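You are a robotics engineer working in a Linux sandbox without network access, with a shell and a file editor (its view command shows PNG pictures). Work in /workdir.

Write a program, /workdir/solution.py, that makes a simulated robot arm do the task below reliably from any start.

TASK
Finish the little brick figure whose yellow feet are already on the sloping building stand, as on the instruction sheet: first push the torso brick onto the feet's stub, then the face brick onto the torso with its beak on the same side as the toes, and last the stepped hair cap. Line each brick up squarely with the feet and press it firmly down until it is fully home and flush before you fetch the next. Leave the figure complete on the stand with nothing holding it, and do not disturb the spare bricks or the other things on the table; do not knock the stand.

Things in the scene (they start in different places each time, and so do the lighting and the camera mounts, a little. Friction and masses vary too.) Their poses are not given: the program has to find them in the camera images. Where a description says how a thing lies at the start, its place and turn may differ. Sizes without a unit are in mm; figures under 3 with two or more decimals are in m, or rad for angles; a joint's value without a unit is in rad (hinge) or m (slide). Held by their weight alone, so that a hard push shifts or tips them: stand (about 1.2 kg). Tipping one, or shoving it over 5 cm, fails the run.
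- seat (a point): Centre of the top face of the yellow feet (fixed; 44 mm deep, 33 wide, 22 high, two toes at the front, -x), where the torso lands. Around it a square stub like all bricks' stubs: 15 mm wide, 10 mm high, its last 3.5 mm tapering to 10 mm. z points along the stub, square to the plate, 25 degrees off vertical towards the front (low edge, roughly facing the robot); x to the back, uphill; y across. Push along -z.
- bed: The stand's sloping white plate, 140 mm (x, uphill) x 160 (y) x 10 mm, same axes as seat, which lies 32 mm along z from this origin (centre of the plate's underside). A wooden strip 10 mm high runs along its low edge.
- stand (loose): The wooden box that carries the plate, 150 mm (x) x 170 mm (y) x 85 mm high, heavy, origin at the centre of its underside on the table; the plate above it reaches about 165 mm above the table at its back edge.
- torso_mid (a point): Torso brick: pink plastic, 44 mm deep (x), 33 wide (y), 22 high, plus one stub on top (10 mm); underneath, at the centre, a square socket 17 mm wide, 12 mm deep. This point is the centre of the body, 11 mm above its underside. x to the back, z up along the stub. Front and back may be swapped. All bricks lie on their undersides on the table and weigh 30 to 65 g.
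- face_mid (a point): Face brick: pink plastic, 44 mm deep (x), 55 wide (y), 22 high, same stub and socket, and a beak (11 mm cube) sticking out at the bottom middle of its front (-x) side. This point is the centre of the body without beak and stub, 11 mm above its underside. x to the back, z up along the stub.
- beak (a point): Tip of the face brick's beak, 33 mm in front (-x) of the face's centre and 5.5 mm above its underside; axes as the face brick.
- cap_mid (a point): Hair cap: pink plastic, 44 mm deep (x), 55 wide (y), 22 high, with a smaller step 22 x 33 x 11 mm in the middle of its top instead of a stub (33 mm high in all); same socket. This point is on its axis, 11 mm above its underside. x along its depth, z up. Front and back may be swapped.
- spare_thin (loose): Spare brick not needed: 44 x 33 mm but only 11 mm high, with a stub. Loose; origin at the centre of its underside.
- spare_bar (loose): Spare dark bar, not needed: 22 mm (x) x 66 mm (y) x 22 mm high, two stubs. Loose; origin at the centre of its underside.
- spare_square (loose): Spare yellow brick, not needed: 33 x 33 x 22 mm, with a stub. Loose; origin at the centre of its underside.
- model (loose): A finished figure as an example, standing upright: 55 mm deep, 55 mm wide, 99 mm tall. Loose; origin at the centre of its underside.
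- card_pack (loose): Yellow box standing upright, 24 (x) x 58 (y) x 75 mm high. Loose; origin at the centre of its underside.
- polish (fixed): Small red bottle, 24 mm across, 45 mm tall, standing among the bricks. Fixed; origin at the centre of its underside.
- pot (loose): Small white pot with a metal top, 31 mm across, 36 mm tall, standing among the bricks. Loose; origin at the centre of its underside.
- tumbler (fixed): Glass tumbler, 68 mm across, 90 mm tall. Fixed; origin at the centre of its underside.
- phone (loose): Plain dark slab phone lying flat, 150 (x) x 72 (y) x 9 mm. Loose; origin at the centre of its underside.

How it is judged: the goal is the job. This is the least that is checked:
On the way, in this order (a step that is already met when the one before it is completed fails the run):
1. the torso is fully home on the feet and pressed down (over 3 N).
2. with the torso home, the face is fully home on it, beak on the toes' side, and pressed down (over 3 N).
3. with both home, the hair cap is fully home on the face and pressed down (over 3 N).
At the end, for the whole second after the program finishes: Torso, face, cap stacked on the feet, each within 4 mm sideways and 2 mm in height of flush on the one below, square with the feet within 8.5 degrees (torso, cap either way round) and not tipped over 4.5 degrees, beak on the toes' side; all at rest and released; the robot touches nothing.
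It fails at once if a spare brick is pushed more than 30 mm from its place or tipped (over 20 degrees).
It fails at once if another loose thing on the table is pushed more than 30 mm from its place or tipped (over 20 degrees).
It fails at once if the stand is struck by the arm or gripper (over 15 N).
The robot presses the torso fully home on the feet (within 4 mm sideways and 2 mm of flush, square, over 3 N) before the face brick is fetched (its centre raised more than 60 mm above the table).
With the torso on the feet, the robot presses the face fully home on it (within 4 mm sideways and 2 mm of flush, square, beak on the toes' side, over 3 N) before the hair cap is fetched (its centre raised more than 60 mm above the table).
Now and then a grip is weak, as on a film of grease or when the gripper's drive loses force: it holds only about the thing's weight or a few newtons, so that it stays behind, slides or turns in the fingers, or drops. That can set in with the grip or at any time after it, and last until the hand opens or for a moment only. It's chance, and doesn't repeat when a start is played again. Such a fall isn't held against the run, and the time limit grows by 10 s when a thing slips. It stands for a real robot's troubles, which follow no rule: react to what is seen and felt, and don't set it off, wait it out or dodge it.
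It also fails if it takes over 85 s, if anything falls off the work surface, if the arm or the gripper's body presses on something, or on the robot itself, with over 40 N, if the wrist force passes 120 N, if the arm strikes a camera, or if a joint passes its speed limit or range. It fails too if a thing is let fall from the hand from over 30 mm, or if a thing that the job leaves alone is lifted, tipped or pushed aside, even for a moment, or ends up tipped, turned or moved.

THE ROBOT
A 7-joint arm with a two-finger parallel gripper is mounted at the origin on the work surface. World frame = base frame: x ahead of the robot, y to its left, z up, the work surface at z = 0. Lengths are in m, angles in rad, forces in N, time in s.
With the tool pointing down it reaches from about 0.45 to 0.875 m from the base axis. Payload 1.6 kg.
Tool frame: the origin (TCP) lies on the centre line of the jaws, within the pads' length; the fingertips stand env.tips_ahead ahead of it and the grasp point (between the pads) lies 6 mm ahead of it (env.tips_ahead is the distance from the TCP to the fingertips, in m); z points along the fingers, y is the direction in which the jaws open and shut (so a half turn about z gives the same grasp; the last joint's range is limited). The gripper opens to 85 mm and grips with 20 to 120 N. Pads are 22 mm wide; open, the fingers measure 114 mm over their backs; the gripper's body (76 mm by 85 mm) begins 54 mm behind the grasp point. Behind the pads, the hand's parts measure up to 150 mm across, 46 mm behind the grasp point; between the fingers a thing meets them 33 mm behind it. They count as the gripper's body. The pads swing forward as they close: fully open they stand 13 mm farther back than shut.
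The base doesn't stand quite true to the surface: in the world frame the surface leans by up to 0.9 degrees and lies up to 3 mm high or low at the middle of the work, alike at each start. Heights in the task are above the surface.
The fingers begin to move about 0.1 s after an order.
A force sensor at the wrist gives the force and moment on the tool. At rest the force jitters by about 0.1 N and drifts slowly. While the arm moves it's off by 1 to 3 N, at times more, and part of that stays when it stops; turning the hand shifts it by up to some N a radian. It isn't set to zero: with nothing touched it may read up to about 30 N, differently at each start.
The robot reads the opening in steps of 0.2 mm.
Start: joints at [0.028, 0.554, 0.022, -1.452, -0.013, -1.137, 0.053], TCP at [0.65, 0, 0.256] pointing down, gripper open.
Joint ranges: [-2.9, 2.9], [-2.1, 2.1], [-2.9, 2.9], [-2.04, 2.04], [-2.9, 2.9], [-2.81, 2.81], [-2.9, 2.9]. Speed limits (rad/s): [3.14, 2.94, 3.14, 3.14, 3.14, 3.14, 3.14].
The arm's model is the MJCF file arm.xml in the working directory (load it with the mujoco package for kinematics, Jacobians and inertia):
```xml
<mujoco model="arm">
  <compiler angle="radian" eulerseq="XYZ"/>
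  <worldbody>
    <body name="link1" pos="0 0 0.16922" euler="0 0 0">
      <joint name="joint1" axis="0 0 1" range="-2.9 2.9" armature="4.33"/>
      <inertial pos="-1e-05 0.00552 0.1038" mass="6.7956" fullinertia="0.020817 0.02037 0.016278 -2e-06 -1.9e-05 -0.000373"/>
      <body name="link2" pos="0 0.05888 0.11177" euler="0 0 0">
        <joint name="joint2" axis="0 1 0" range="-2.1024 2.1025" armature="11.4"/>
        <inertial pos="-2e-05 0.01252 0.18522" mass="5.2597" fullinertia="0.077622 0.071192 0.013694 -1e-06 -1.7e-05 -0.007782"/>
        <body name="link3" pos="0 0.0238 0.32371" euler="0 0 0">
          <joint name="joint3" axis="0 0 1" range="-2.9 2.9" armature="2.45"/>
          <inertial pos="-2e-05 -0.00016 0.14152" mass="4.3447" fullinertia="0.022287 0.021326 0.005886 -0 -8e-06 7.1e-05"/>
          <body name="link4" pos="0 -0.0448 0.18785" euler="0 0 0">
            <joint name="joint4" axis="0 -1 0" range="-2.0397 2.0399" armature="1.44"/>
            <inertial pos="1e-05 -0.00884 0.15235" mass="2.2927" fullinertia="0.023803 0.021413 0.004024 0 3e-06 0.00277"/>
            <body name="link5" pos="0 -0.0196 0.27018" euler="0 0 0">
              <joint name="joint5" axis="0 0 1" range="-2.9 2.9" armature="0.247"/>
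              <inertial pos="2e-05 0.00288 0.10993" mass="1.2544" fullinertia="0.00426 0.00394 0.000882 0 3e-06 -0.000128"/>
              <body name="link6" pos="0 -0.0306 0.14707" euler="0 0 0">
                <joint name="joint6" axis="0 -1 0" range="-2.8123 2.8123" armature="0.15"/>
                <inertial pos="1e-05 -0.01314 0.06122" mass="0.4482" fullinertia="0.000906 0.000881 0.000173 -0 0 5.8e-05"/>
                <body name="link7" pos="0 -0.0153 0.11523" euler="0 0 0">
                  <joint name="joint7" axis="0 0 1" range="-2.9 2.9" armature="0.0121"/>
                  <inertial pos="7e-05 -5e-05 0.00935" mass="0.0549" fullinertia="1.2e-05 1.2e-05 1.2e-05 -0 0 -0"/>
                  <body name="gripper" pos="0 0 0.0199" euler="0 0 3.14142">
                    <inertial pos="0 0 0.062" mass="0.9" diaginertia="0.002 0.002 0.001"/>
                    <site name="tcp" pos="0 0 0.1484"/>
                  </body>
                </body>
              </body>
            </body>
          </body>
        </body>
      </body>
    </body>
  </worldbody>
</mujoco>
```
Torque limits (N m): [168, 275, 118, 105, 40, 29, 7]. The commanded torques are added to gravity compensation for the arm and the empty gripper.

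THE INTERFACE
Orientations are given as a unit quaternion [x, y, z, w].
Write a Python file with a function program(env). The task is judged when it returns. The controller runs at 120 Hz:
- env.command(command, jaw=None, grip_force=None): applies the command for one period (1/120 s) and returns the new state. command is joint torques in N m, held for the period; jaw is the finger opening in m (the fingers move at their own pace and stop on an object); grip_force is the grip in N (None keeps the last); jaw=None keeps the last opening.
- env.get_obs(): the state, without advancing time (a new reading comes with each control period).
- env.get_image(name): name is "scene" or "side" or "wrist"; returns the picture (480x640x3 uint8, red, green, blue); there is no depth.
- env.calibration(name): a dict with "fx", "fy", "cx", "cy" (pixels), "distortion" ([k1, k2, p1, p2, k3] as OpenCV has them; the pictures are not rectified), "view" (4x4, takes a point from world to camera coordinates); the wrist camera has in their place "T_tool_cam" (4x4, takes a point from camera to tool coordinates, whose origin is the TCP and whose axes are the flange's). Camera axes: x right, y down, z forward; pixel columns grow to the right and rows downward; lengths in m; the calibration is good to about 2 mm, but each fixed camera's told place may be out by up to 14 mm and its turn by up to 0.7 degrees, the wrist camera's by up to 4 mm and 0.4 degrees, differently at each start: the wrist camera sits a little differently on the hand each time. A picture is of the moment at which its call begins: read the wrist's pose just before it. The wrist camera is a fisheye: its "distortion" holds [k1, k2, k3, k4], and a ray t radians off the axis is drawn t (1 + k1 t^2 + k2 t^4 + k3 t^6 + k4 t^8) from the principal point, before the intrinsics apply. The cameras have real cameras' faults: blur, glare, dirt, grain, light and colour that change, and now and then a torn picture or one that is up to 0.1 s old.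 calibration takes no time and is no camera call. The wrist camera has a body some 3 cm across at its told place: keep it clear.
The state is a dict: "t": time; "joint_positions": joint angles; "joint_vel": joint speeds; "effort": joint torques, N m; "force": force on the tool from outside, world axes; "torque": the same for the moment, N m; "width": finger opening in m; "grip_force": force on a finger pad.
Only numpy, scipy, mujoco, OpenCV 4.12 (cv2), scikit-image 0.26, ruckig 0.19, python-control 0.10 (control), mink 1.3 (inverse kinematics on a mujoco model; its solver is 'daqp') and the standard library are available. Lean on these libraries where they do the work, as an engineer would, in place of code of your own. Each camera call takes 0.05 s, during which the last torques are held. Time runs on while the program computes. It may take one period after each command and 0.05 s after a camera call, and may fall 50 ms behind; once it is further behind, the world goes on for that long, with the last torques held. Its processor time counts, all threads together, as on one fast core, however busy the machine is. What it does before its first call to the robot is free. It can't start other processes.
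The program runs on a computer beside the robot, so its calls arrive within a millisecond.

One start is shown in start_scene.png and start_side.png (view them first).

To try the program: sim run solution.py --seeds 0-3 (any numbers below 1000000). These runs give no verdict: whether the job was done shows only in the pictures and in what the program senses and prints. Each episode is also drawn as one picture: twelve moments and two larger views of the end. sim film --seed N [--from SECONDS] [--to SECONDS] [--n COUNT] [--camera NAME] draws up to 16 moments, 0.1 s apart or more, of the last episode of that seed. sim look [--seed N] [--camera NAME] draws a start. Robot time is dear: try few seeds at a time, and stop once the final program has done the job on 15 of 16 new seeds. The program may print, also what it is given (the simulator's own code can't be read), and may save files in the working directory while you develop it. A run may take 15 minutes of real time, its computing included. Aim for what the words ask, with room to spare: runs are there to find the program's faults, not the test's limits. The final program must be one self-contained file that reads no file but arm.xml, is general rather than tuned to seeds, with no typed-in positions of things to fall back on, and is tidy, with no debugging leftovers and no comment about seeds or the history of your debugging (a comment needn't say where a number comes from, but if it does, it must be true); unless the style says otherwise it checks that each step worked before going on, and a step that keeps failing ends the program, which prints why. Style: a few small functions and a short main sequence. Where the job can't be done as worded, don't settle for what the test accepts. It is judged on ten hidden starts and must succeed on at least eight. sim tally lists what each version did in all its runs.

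View /workdir/start_scene.png

View /workdir/start_side.png

```bash
cd /workdir; ls -la; sim --help; nproc; python -V
```

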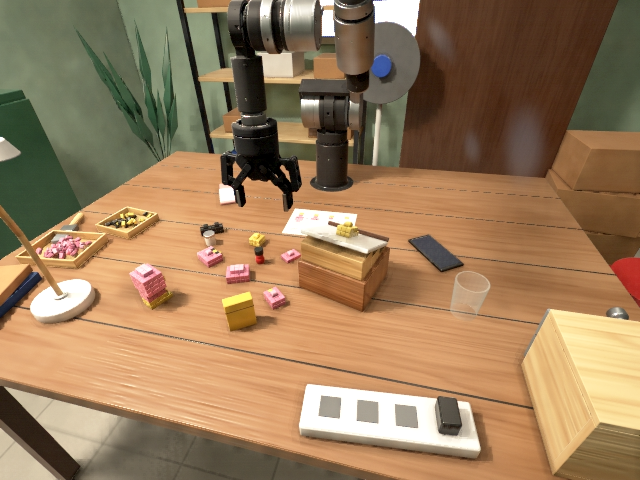

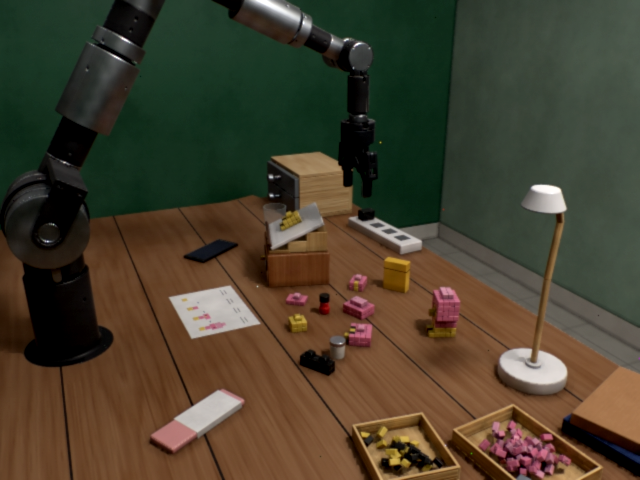

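```text
total 776
drwxr-xr-x  3 agent agent   4096 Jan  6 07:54 .
drwxr-xr-x 23 root  root    4096 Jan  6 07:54 ..
-rw-r--r--  1 agent agent   2410 Jan  1  1970 arm.xml
drwxr-xr-x  2 agent agent   4096 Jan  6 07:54 pics
-rw-r--r--  1 agent agent 424222 Jan  1  1970 start_scene.png
-rw-r--r--  1 agent agent 352203 Jan  1  1970 start_side.png
usage: sim [-h] {run,look,film,tally} ...

positional arguments:
  {run,look,film,tally}

options:
  -h, --help            show this help message and exit
4
Python 3.13.15
```

```bash
cd /workdir; sim run --help; sim look --help; sim film --help; ls pics; for s in 1 2 3; do sim look --seed $s --camera wrist; done; sim look --seed 1; ls pics
```

```text
usage: sim run [-h] [--seeds SEEDS] [--film] program

positional arguments:
  program

options:
  -h, --help     show this help message and exit
  --seeds SEEDS
  --film
usage: sim look [-h] [--seed SEED] [--camera CAMERA]

options:
  -h, --help       show this help message and exit
  --seed SEED
  --camera CAMERA
usage: sim film [-h] [--seed SEED] [--from START] [--to STOP] [--n N]
                [--camera CAMERA]

options:
  -h, --help       show this help message and exit
  --seed SEED
  --from START
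  --to STOP
  --n N
  --camera CAMERA
picture: /workdir/pics/look_1.png
picture: /workdir/pics/look_2.png
picture: /workdir/pics/look_3.png
picture: /workdir/pics/look_4.png
look_1.png
look_2.png
look_3.png
look_4.png
```

View /workdir/pics/look_1.png

View /workdir/pics/look_2.png

View /workdir/pics/look_3.png

View /workdir/pics/look_4.png

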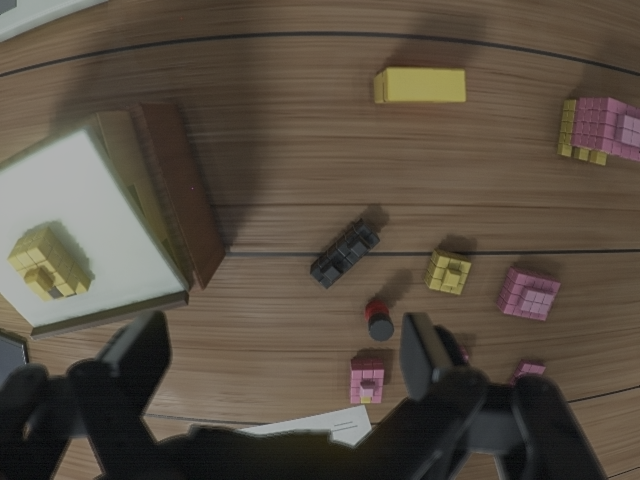

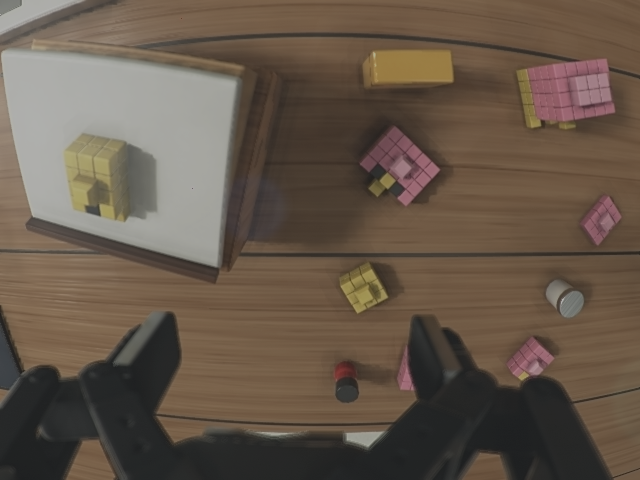

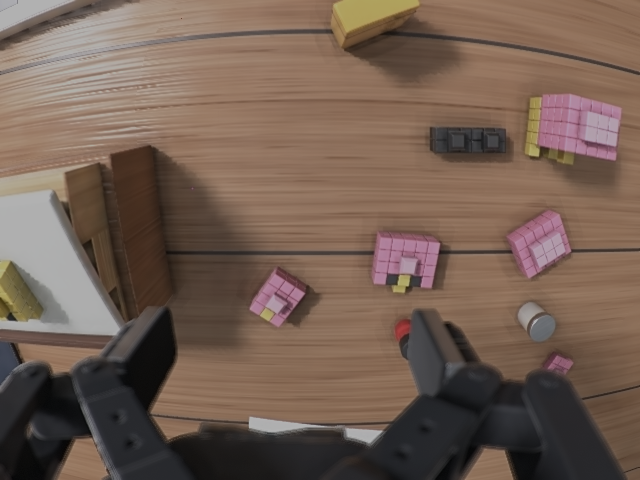

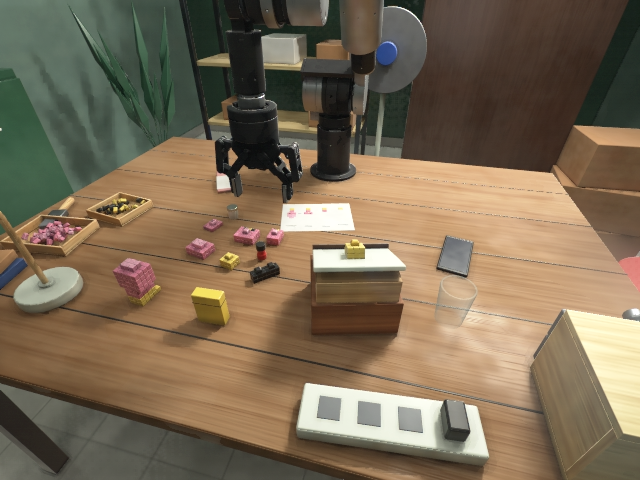

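```bash
cd /workdir; for s in 4 5 6 7 8 9 10 11 12 13 14 15; do sim look --seed $s --camera wrist >/dev/null; done; python -c "
import cv2,numpy as np
im=[cv2.resize(cv2.imread(f'pics/look_{i}.png'),(480,360),interpolation=cv2.INTER_AREA) for i in range(5,17)]
cv2.imwrite('m.png',np.vstack([np.hstack(im[i:i+4]) for i in (0,4,8)]))"
cat > p0.py <<'E'
def program(env):
    import numpy as np
    np.set_printoptions(precision=4,suppress=True)
    for n in ('wrist','scene','side'): print(env.calibration(n))
    print(env.tips_ahead, env.get_obs(), [a for a in dir(env) if a[0]!='_'])
E
sim run p0.py --seeds 0
```

View /workdir/m.png

```text
seed 0: ran (1.3 s)
  peaks (forces smoothed over 0.04 s; joint_speed as a share of its limit): {'wrist_N': 0.02, 'joint_speed': 0.0}
  printed:
    {'fx': 419.3, 'fy': 419.0, 'cx': 319.5, 'cy': 239.5, 'distortion': array([-0.012,  0.   ,  0.   ,  0.   ]), 'T_tool_cam': array([[-0.    , -0.9582, -0.2861,  0.0722],
           [ 1.    , -0.0001,  0.0004,  0.0114],
           [-0.0004, -0.2861,  0.9582, -0.1182],
           [ 0.    ,  0.    ,  0.    ,  1.    ]])}
    {'fx': 336.7111111111111, 'fy': 336.7111111111111, 'cx': 319.5, 'cy': 239.5, 'distortion': array([ 0.003 , -0.0001,  0.    ,  0.    ,  0.    ]), 'view': array([[-0.2842,  0.9587,  0.0104,  0.0862],
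           [ 0.5938,  0.1846, -0.7832, -0.2618],
           [-0.7528, -0.2164, -0.6217,  1.2735],
           [ 0.    ,  0.    ,  0.    ,  1.    ]])}
    {'fx': 610.8933333333333, 'fy': 610.72, 'cx': 317.3533333333333, 'cy': 242.08666666666667, 'distortion': array([0., 0., 0., 0., 0.]), 'view': array([[ 0.9145, -0.4043,  0.0124, -0.5073],
           [-0.1266, -0.3152, -0.9405,  0.1982],
           [ 0.3842,  0.8586, -0.3395,  1.2253],
           [ 0.    ,  0.    ,  0.    ,  1.    ]])}
    0.025 {'t': 0.0, 'joint_positions': array([ 0.0282,  0.5544,  0.0225, -1.4525, -0.0129, -1.1366,  0.0528]), 'joint_vel': array([-0.003 , -0.0013, -0.0025, -0.0001,  0.0014,  0.0046,  0.0005]), 'effort': array([  0.0572, -41.5917,  -1.6881,  12.5486,  -0.5317,  -0.034 ,
             0.0287]), 'force': array([ 2.624 ,  4.8591, -8.1272]), 'torque': array([ 0.0863, -0.0711, -0.018 ]), 'grip_force': 0.0, 'width': 0.08534499999999999} ['IKError', 'calibration', 'command', 'get_image', 'get_obs', 'tips_ahead']
1 run
```

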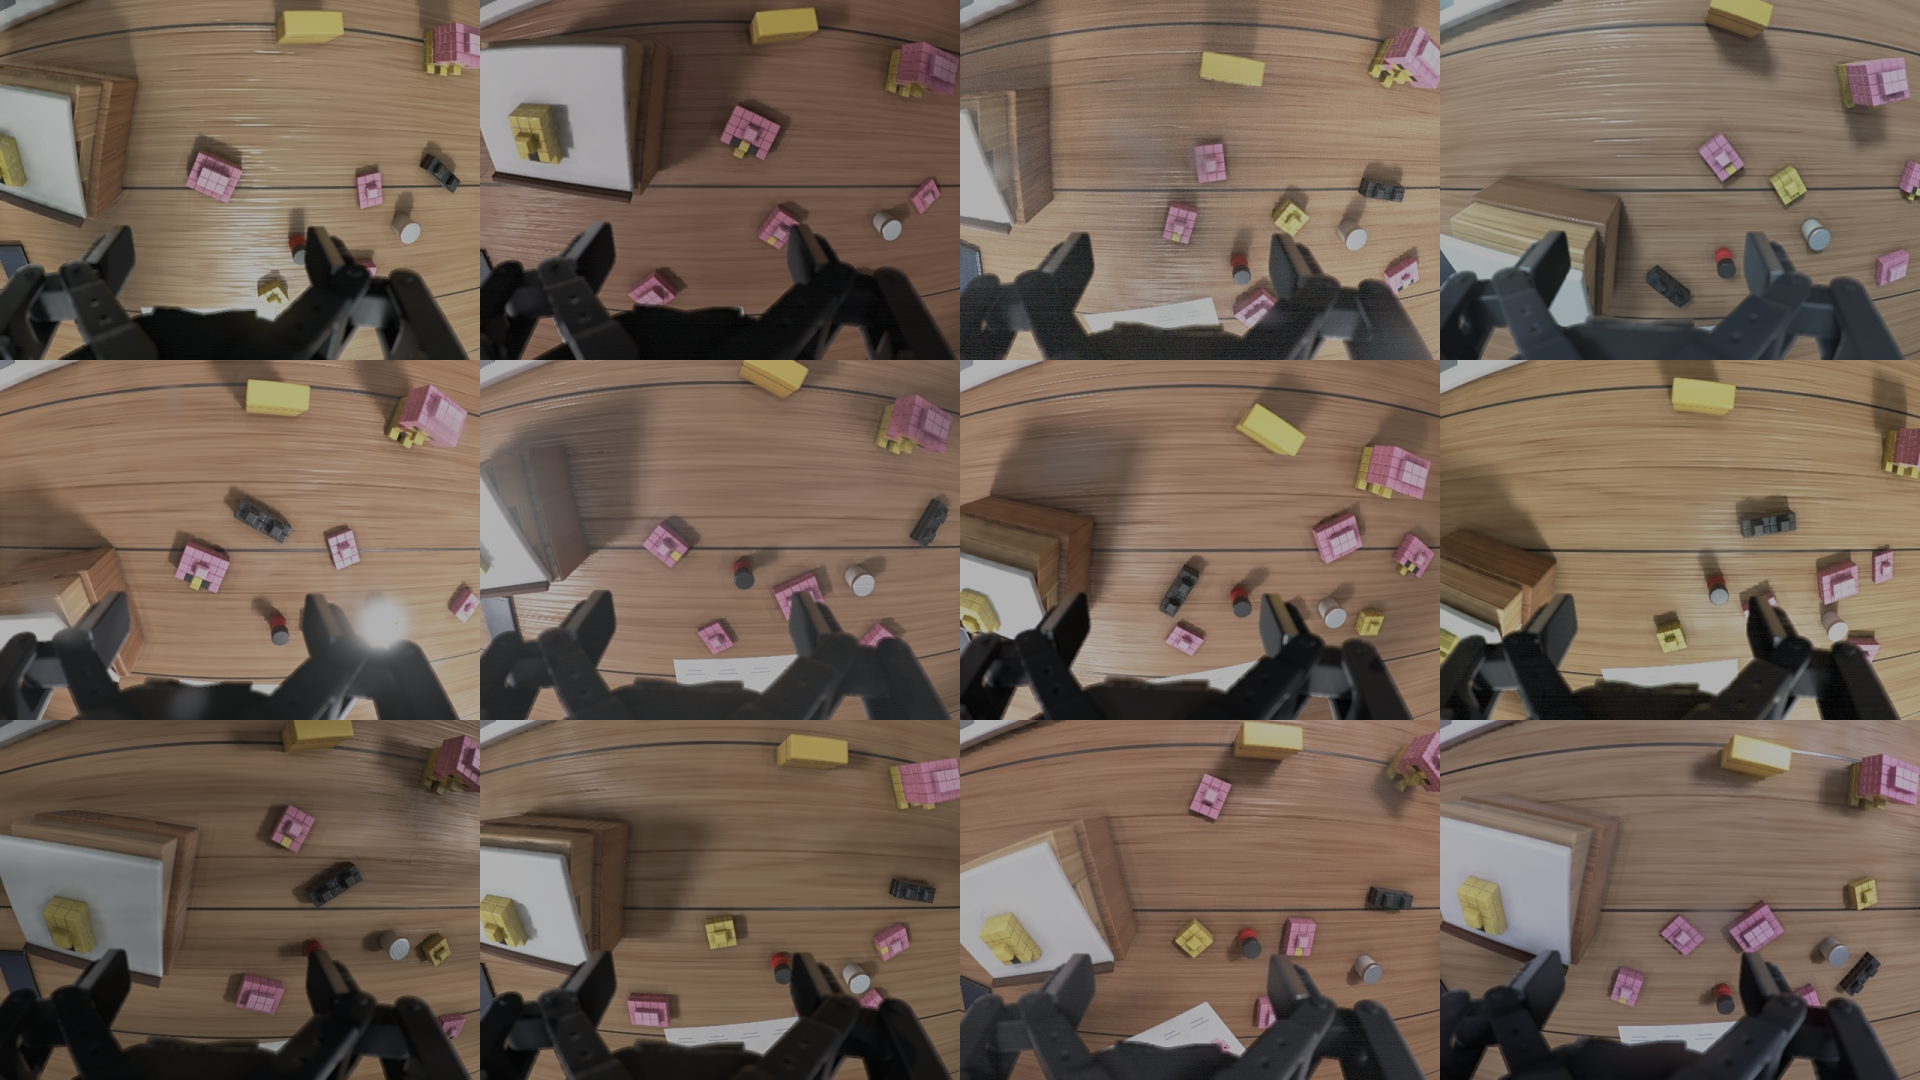

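```bash
mkdir -p /workdir/dev /workdir/data; cd /workdir; cat > dev/robot.py <<'E'
import time

import cv2
import mink
import mujoco
import numpy as np
import ruckig
from scipy.optimize import least_squares
from scipy.spatial.transform import Rotation

DT = 1 / 120
MM = 1e-3
DOWN = np.diag([1.0, -1.0, -1.0, 1.0])


def pose(xyz=(0, 0, 0), rotvec=(0, 0, 0)):
    T = np.eye(4)
    T[:3, :3] = cv2.Rodrigues(np.asarray(rotvec, float))[0]
    T[:3, 3] = xyz
    return T


def rotvec(T):
    return Rotation.from_matrix(T[:3, :3]).as_rotvec()

inv = np.linalg.inv

class Arm:
    OMEGA = np.array([26, 26, 26, 28, 30, 32, 40.0])

    def __init__(self, env):
        self.env = env
        self.model = mujoco.MjModel.from_xml_path("arm.xml")
        self.data = mujoco.MjData(self.model)
        self.config = mink.Configuration(self.model)
        self.reach = mink.FrameTask("tcp", "site", 1.0, 0.3)
        self.posture = mink.PostureTask(self.model, cost=[0, 0, 3e-3, 0, 0, 0, 0])
        self.posture.set_target(np.zeros(7))
        self.obs = env.get_obs()
        self.q = self.obs["joint_positions"].copy()
        self.integral = np.zeros(7)
        self.jaw, self.grip = 0.085, 40
        self.stamp = time.process_time()
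        self.log=[]

    def fk(self, q):
        self.data.qpos[:] = q
        mujoco.mj_kinematics(self.model, self.data)
        T = np.eye(4)
        T[:3, :3], T[:3, 3] = self.data.site_xmat[0].reshape(3, 3), self.data.site_xpos[0]
        return T

    def tool(self):
        return self.fk(self.obs["joint_positions"])

    def ik(self, T, q, steps=30):
        self.config.update(q)
        self.reach.set_target(mink.SE3.from_matrix(T))
        for _ in range(steps):
            v = mink.solve_ik(self.config, [self.reach, self.posture], 1.0, "daqp", damping=1e-6)
            self.config.integrate_inplace(v / max(1, abs(v).max() / 0.4), 1.0)
            if abs(v).max() < 1e-4:
                break
        return self.config.q.copy()

    def tick(self, vel=0.0, acc=0.0):
        q, dq = self.obs["joint_positions"], self.obs["joint_vel"]
        w = self.OMEGA
        err = self.q - q
        self.integral += w ** 3 / 6 * err * DT
        self.data.qpos[:], self.data.qvel[:] = q, 0
        mujoco.mj_forward(self.model, self.data)
        torque = np.zeros(7)
        mujoco.mj_mulM(self.model, self.data, torque, acc + w ** 2 * err + 1.6 * w * (vel - dq) + self.integral)
        self.obs = self.env.command(torque, jaw=self.jaw, grip_force=self.grip)
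        self.log.append(np.r_[self.obs['t'],self.q,q,dq,torque,self.obs['force'],self.obs['width'],self.obs['grip_force']])
        self.stamp = time.process_time()

    def wait(self, seconds):
        for _ in range(round(seconds / DT)):
            self.tick()

    def go(self, T):
        goal = self.ik(T, self.q)
        plan, out = ruckig.InputParameter(7), ruckig.Trajectory(7)
        plan.current_position, plan.target_position = self.q, goal
        plan.max_velocity, plan.max_acceleration, plan.max_jerk = [1.0] * 4 + [1.8] * 3, [2.5] * 4 + [5] * 3, [15] * 4 + [30] * 3
        plan.synchronization = ruckig.Synchronization.Phase
        ruckig.Ruckig(7).calculate(plan, out)
        for t in np.arange(0, out.duration + DT, DT):
            self.q, vel, acc = map(np.array, out.at_time(t))
            self.tick(vel, acc)
E
cat dev/robot.py > p1.py; cat >> p1.py <<'E'
def program(env):
    import pickle
    a=Arm(env); V=[]
    def snap():
        a.wait(.35)
        T=a.tool(); V.append((T,env.get_image('wrist'))); a.obs=env.get_obs(); a.tick()
    def at(x,y,z,yaw=0,tilt=0): return pose((x,y,z),(0,0,yaw))@pose(rotvec=(0,-tilt,0))@DOWN
    for T in [at(.62,.14,.35),at(.61,-.15,.33),at(.62,-.08,.2,1.3),at(.62,-.2,.2,-1.3),at(.56,.16,.27,0,.436)]:
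        a.go(T); snap(); print(a.obs['t'],np.round(a.q,2),np.round((inv(T)@a.tool())[:3,3]*1e3,2),np.round(np.degrees(rotvec(inv(T)@a.tool())),2),a.obs['force'].round(1))
    a.jaw=0; a.wait(.7); snap()
    pickle.dump((env.calibration('wrist'),V,np.array(a.log)),open('data/s%d.pkl'%(int(V[0][1].sum())%100000),'wb'))
E
sim run p1.py --seeds 1-2; ls data
```

```text
seed 1: ran (10.66 s)
  peaks (forces smoothed over 0.04 s; joint_speed as a share of its limit): {'wrist_N': 1.73, 'joint_speed': 0.55}
  printed:
    1.225 [ 0.27  0.47  0.   -1.35 -0.   -1.32  0.27] [-0.08 -0.01 -0.06] [-0.01 -0.01  0.06] [ 0.5 -4.8 -2.3]
    2.6917 [-0.2   0.46  0.   -1.41 -0.   -1.27 -0.2 ] [-0.11  0.15 -0.03] [ 0.02  0.01 -0.04] [ 0.7 -4.2 -2.4]
    4.3 [-0.08  0.57  0.   -1.58 -0.   -0.99 -1.38] [ 0.16 -0.06  0.09] [ 0.01  0.02 -0.15] [ 1.2 -1.3 -2.2]
    6.5917 [-0.27  0.61 -0.   -1.5   0.   -1.03  1.03] [0.02 0.02 0.05] [-0.01 -0.    0.16] [-2.3 -4.4 -2.3]
    8.25 [ 0.4   0.26 -0.   -1.98 -0.34 -0.52  0.67] [-0.1   0.01 -0.02] [-0.01  0.01 -0.08] [-0.1 -4.9 -1.6]
seed 2: ran (10.66 s)
  peaks (forces smoothed over 0.04 s; joint_speed as a share of its limit): {'wrist_N': 1.7, 'joint_speed': 0.55}
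  printed:
    1.225 [ 0.27  0.47  0.   -1.35 -0.   -1.32  0.27] [-0.07 -0.02 -0.06] [-0.01 -0.01  0.06] [-0.4 -1.9 -7. ]
    2.6917 [-0.2   0.46  0.   -1.41 -0.   -1.27 -0.2 ] [-0.15  0.27 -0.01] [-0.01 -0.01 -0.05] [-0.3 -1.4 -6.8]
    4.3 [-0.08  0.57  0.   -1.58 -0.   -0.99 -1.38] [ 0.26 -0.04  0.09] [ 0.01  0.03 -0.17] [-0.3 -1.  -6.7]
    6.5917 [-0.27  0.61 -0.   -1.5   0.   -1.03  1.03] [ 0.14  0.05 -0.02] [-0.    0.01  0.17] [-1.1 -2.  -6.9]
    8.25 [ 0.4   0.26 -0.   -1.98 -0.34 -0.52  0.67] [-0.07 -0.09 -0.03] [ 0.    0.01 -0.08] [-0.6 -1.8 -6.7]
seed 1 drawn, picture: /workdir/pics/film_3_1.png
seed 2 drawn, picture: /workdir/pics/film_3_2.png
2 run
s31866.pkl
s83004.pkl
```

```bash
cd /workdir; cat > dev/show.py <<'E'
import pickle,sys,cv2,numpy as np
c,V=pickle.load(open(sys.argv[1],'rb'))[:2]
im=[v[1][...,::-1] for v in V]
while len(im)%3: im.append(im[0]*0)
cv2.imwrite(sys.argv[2],np.vstack([np.hstack(im[i:i+3]) for i in range(0,len(im),3)]))
print(c['T_tool_cam'])
E
python dev/show.py data/s31866.pkl a.png; python dev/show.py data/s83004.pkl b.png
```

View /workdir/a.png

View /workdir/b.png

```text
[[-6.84643164e-06 -9.58207430e-01 -2.86074327e-01  7.21658422e-02]
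 [ 9.99999908e-01 -1.28927267e-04  4.07910194e-04  1.14207384e-02]
 [-4.27745360e-04 -2.86074298e-01  9.58207344e-01 -1.18228611e-01]
 [ 0.00000000e+00  0.00000000e+00  0.00000000e+00  1.00000000e+00]]
[[-6.84643164e-06 -9.58207430e-01 -2.86074327e-01  7.21700862e-02]
 [ 9.99999908e-01 -1.28927267e-04  4.07910194e-04  1.14263691e-02]
 [-4.27745360e-04 -2.86074298e-01  9.58207344e-01 -1.18226512e-01]
 [ 0.00000000e+00  0.00000000e+00  0.00000000e+00  1.00000000e+00]]
```

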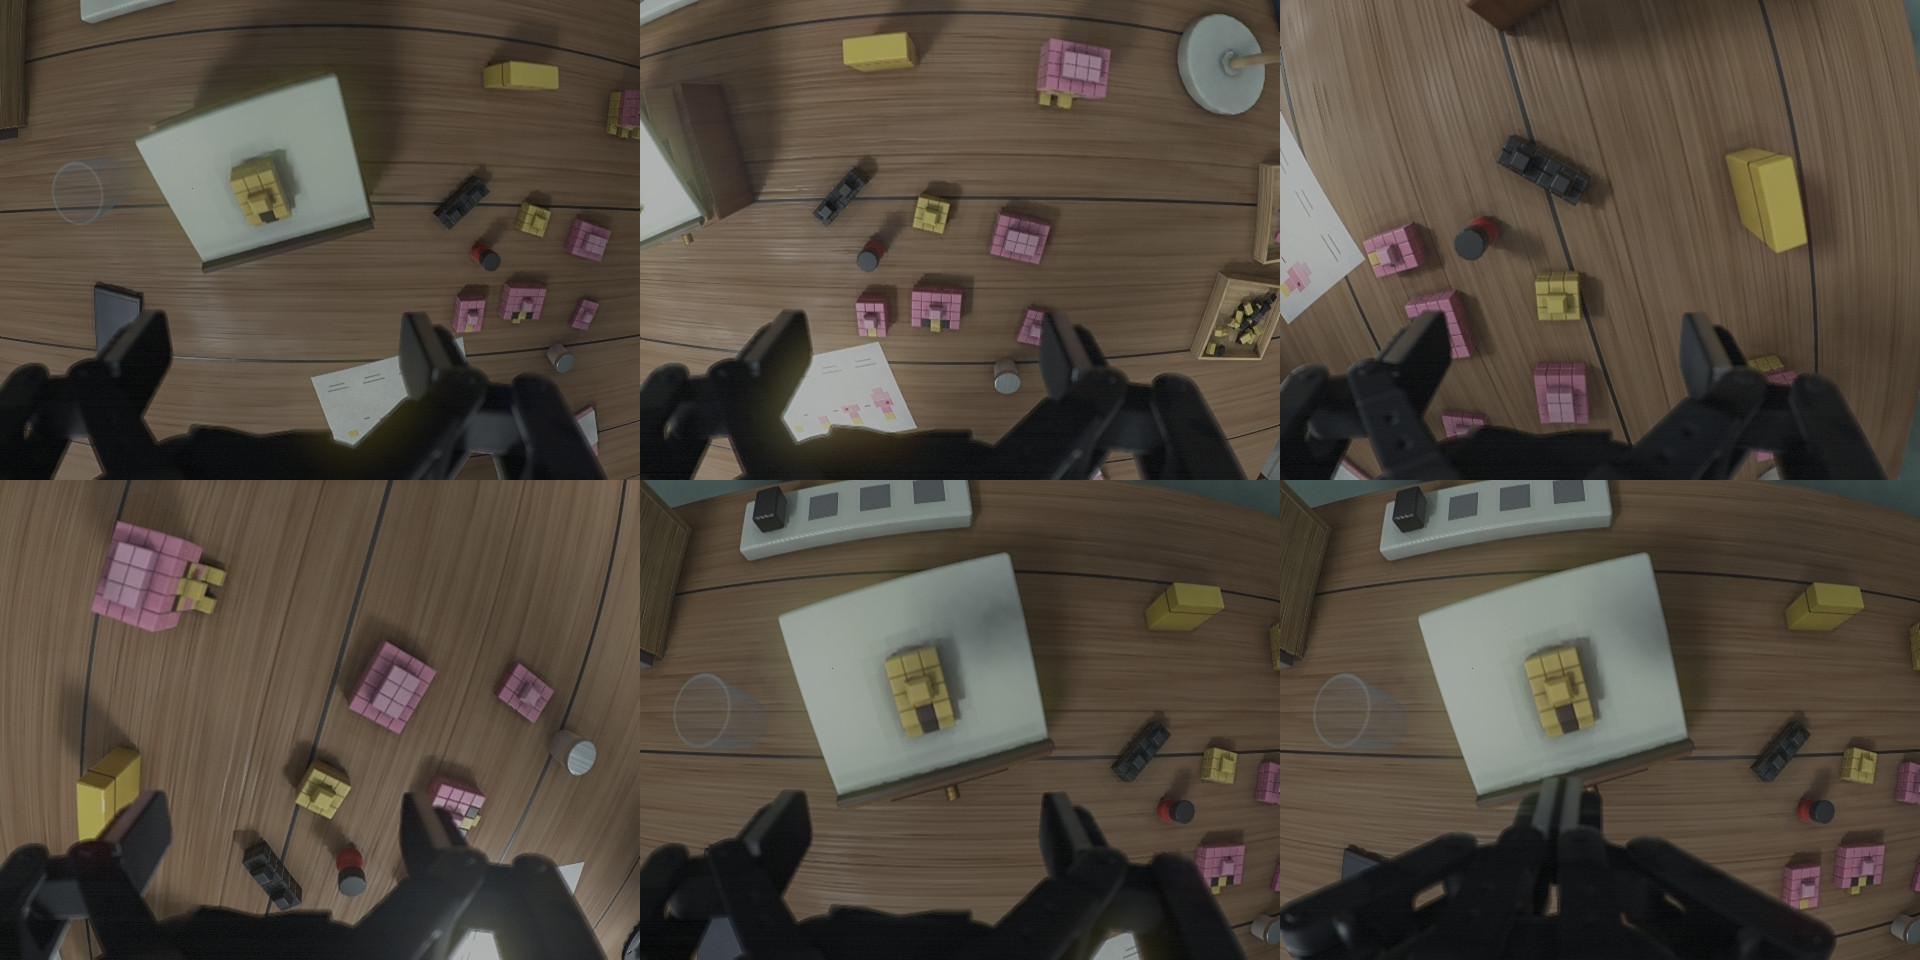

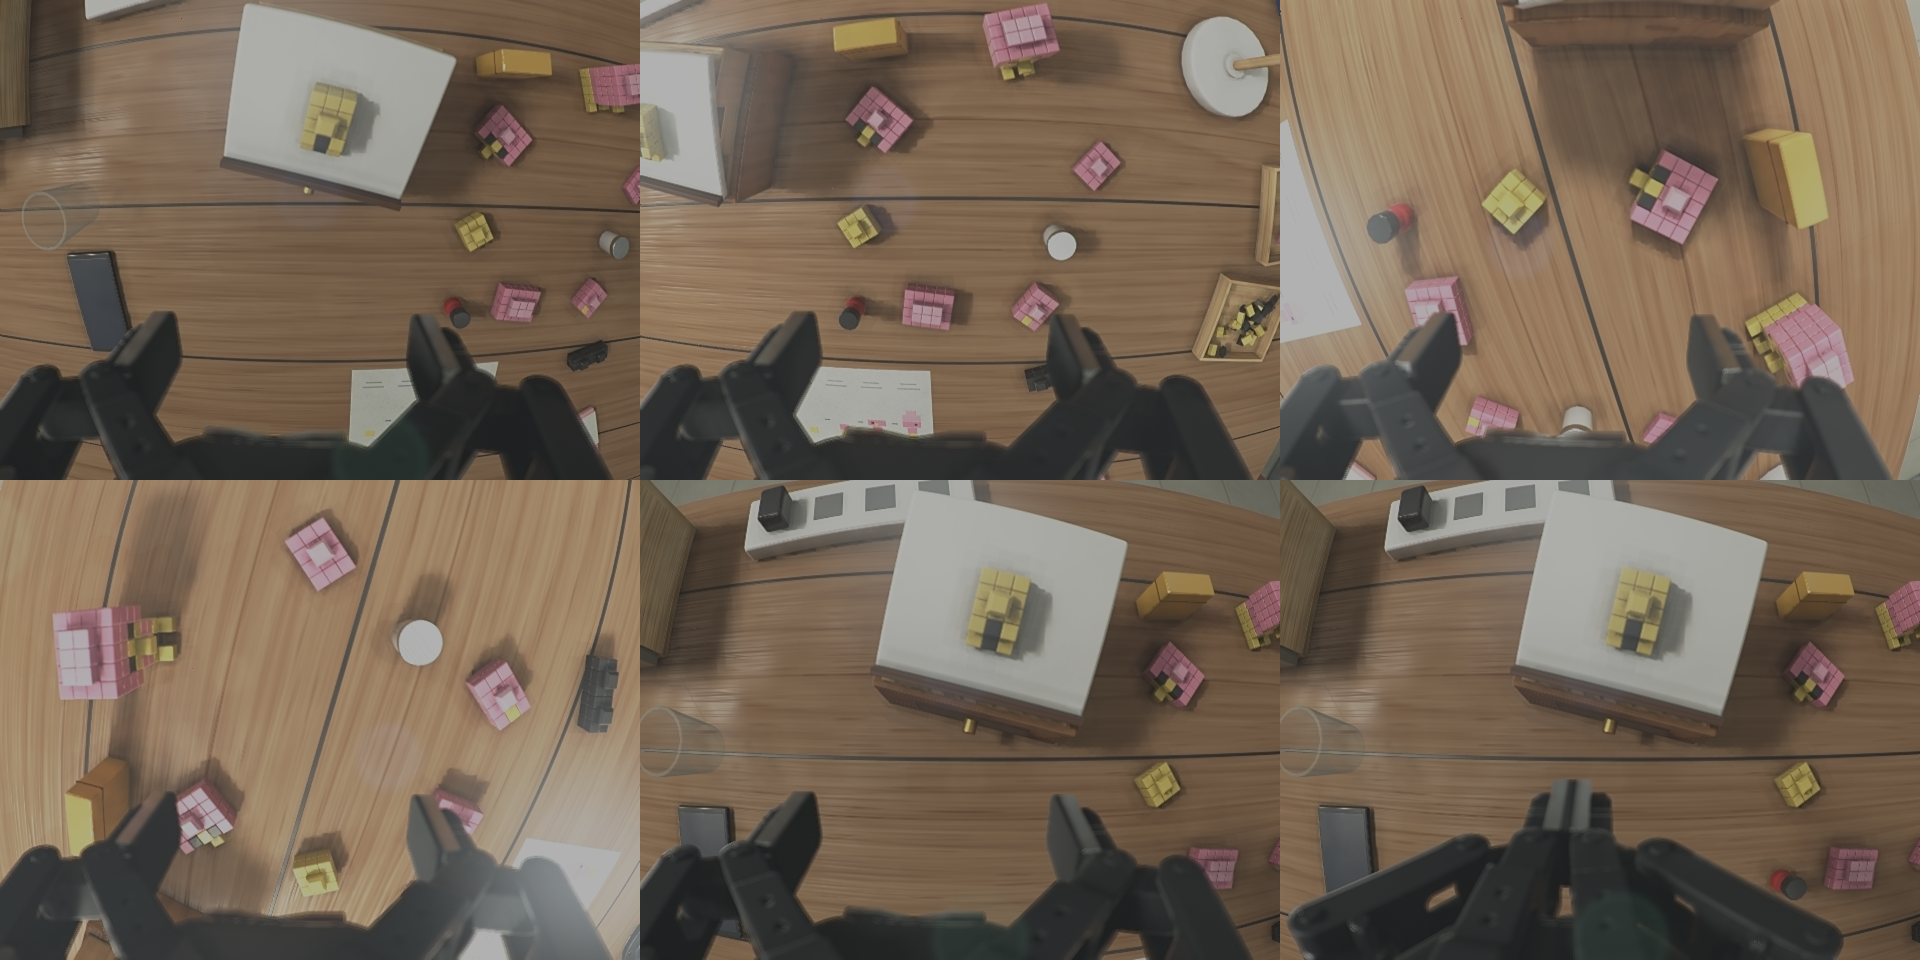

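```bash
cd /workdir; python -c "
import cv2,numpy as np
a=cv2.imread('a.png');b=cv2.imread('b.png')
def c(i,x,y,r=60): return cv2.resize(i[y-r:y+r,x-r:x+r],(480,480),interpolation=cv2.INTER_CUBIC)
cv2.imwrite('m.png',np.vstack([np.hstack([c(a,920,690),c(b,1000,610),c(b,1675,195),c(b,500,695)]),np.hstack([c(a,392,688),c(a,170,580,70),c(a,260,190),c(b,320,555)])]))"
```

View /workdir/m.png

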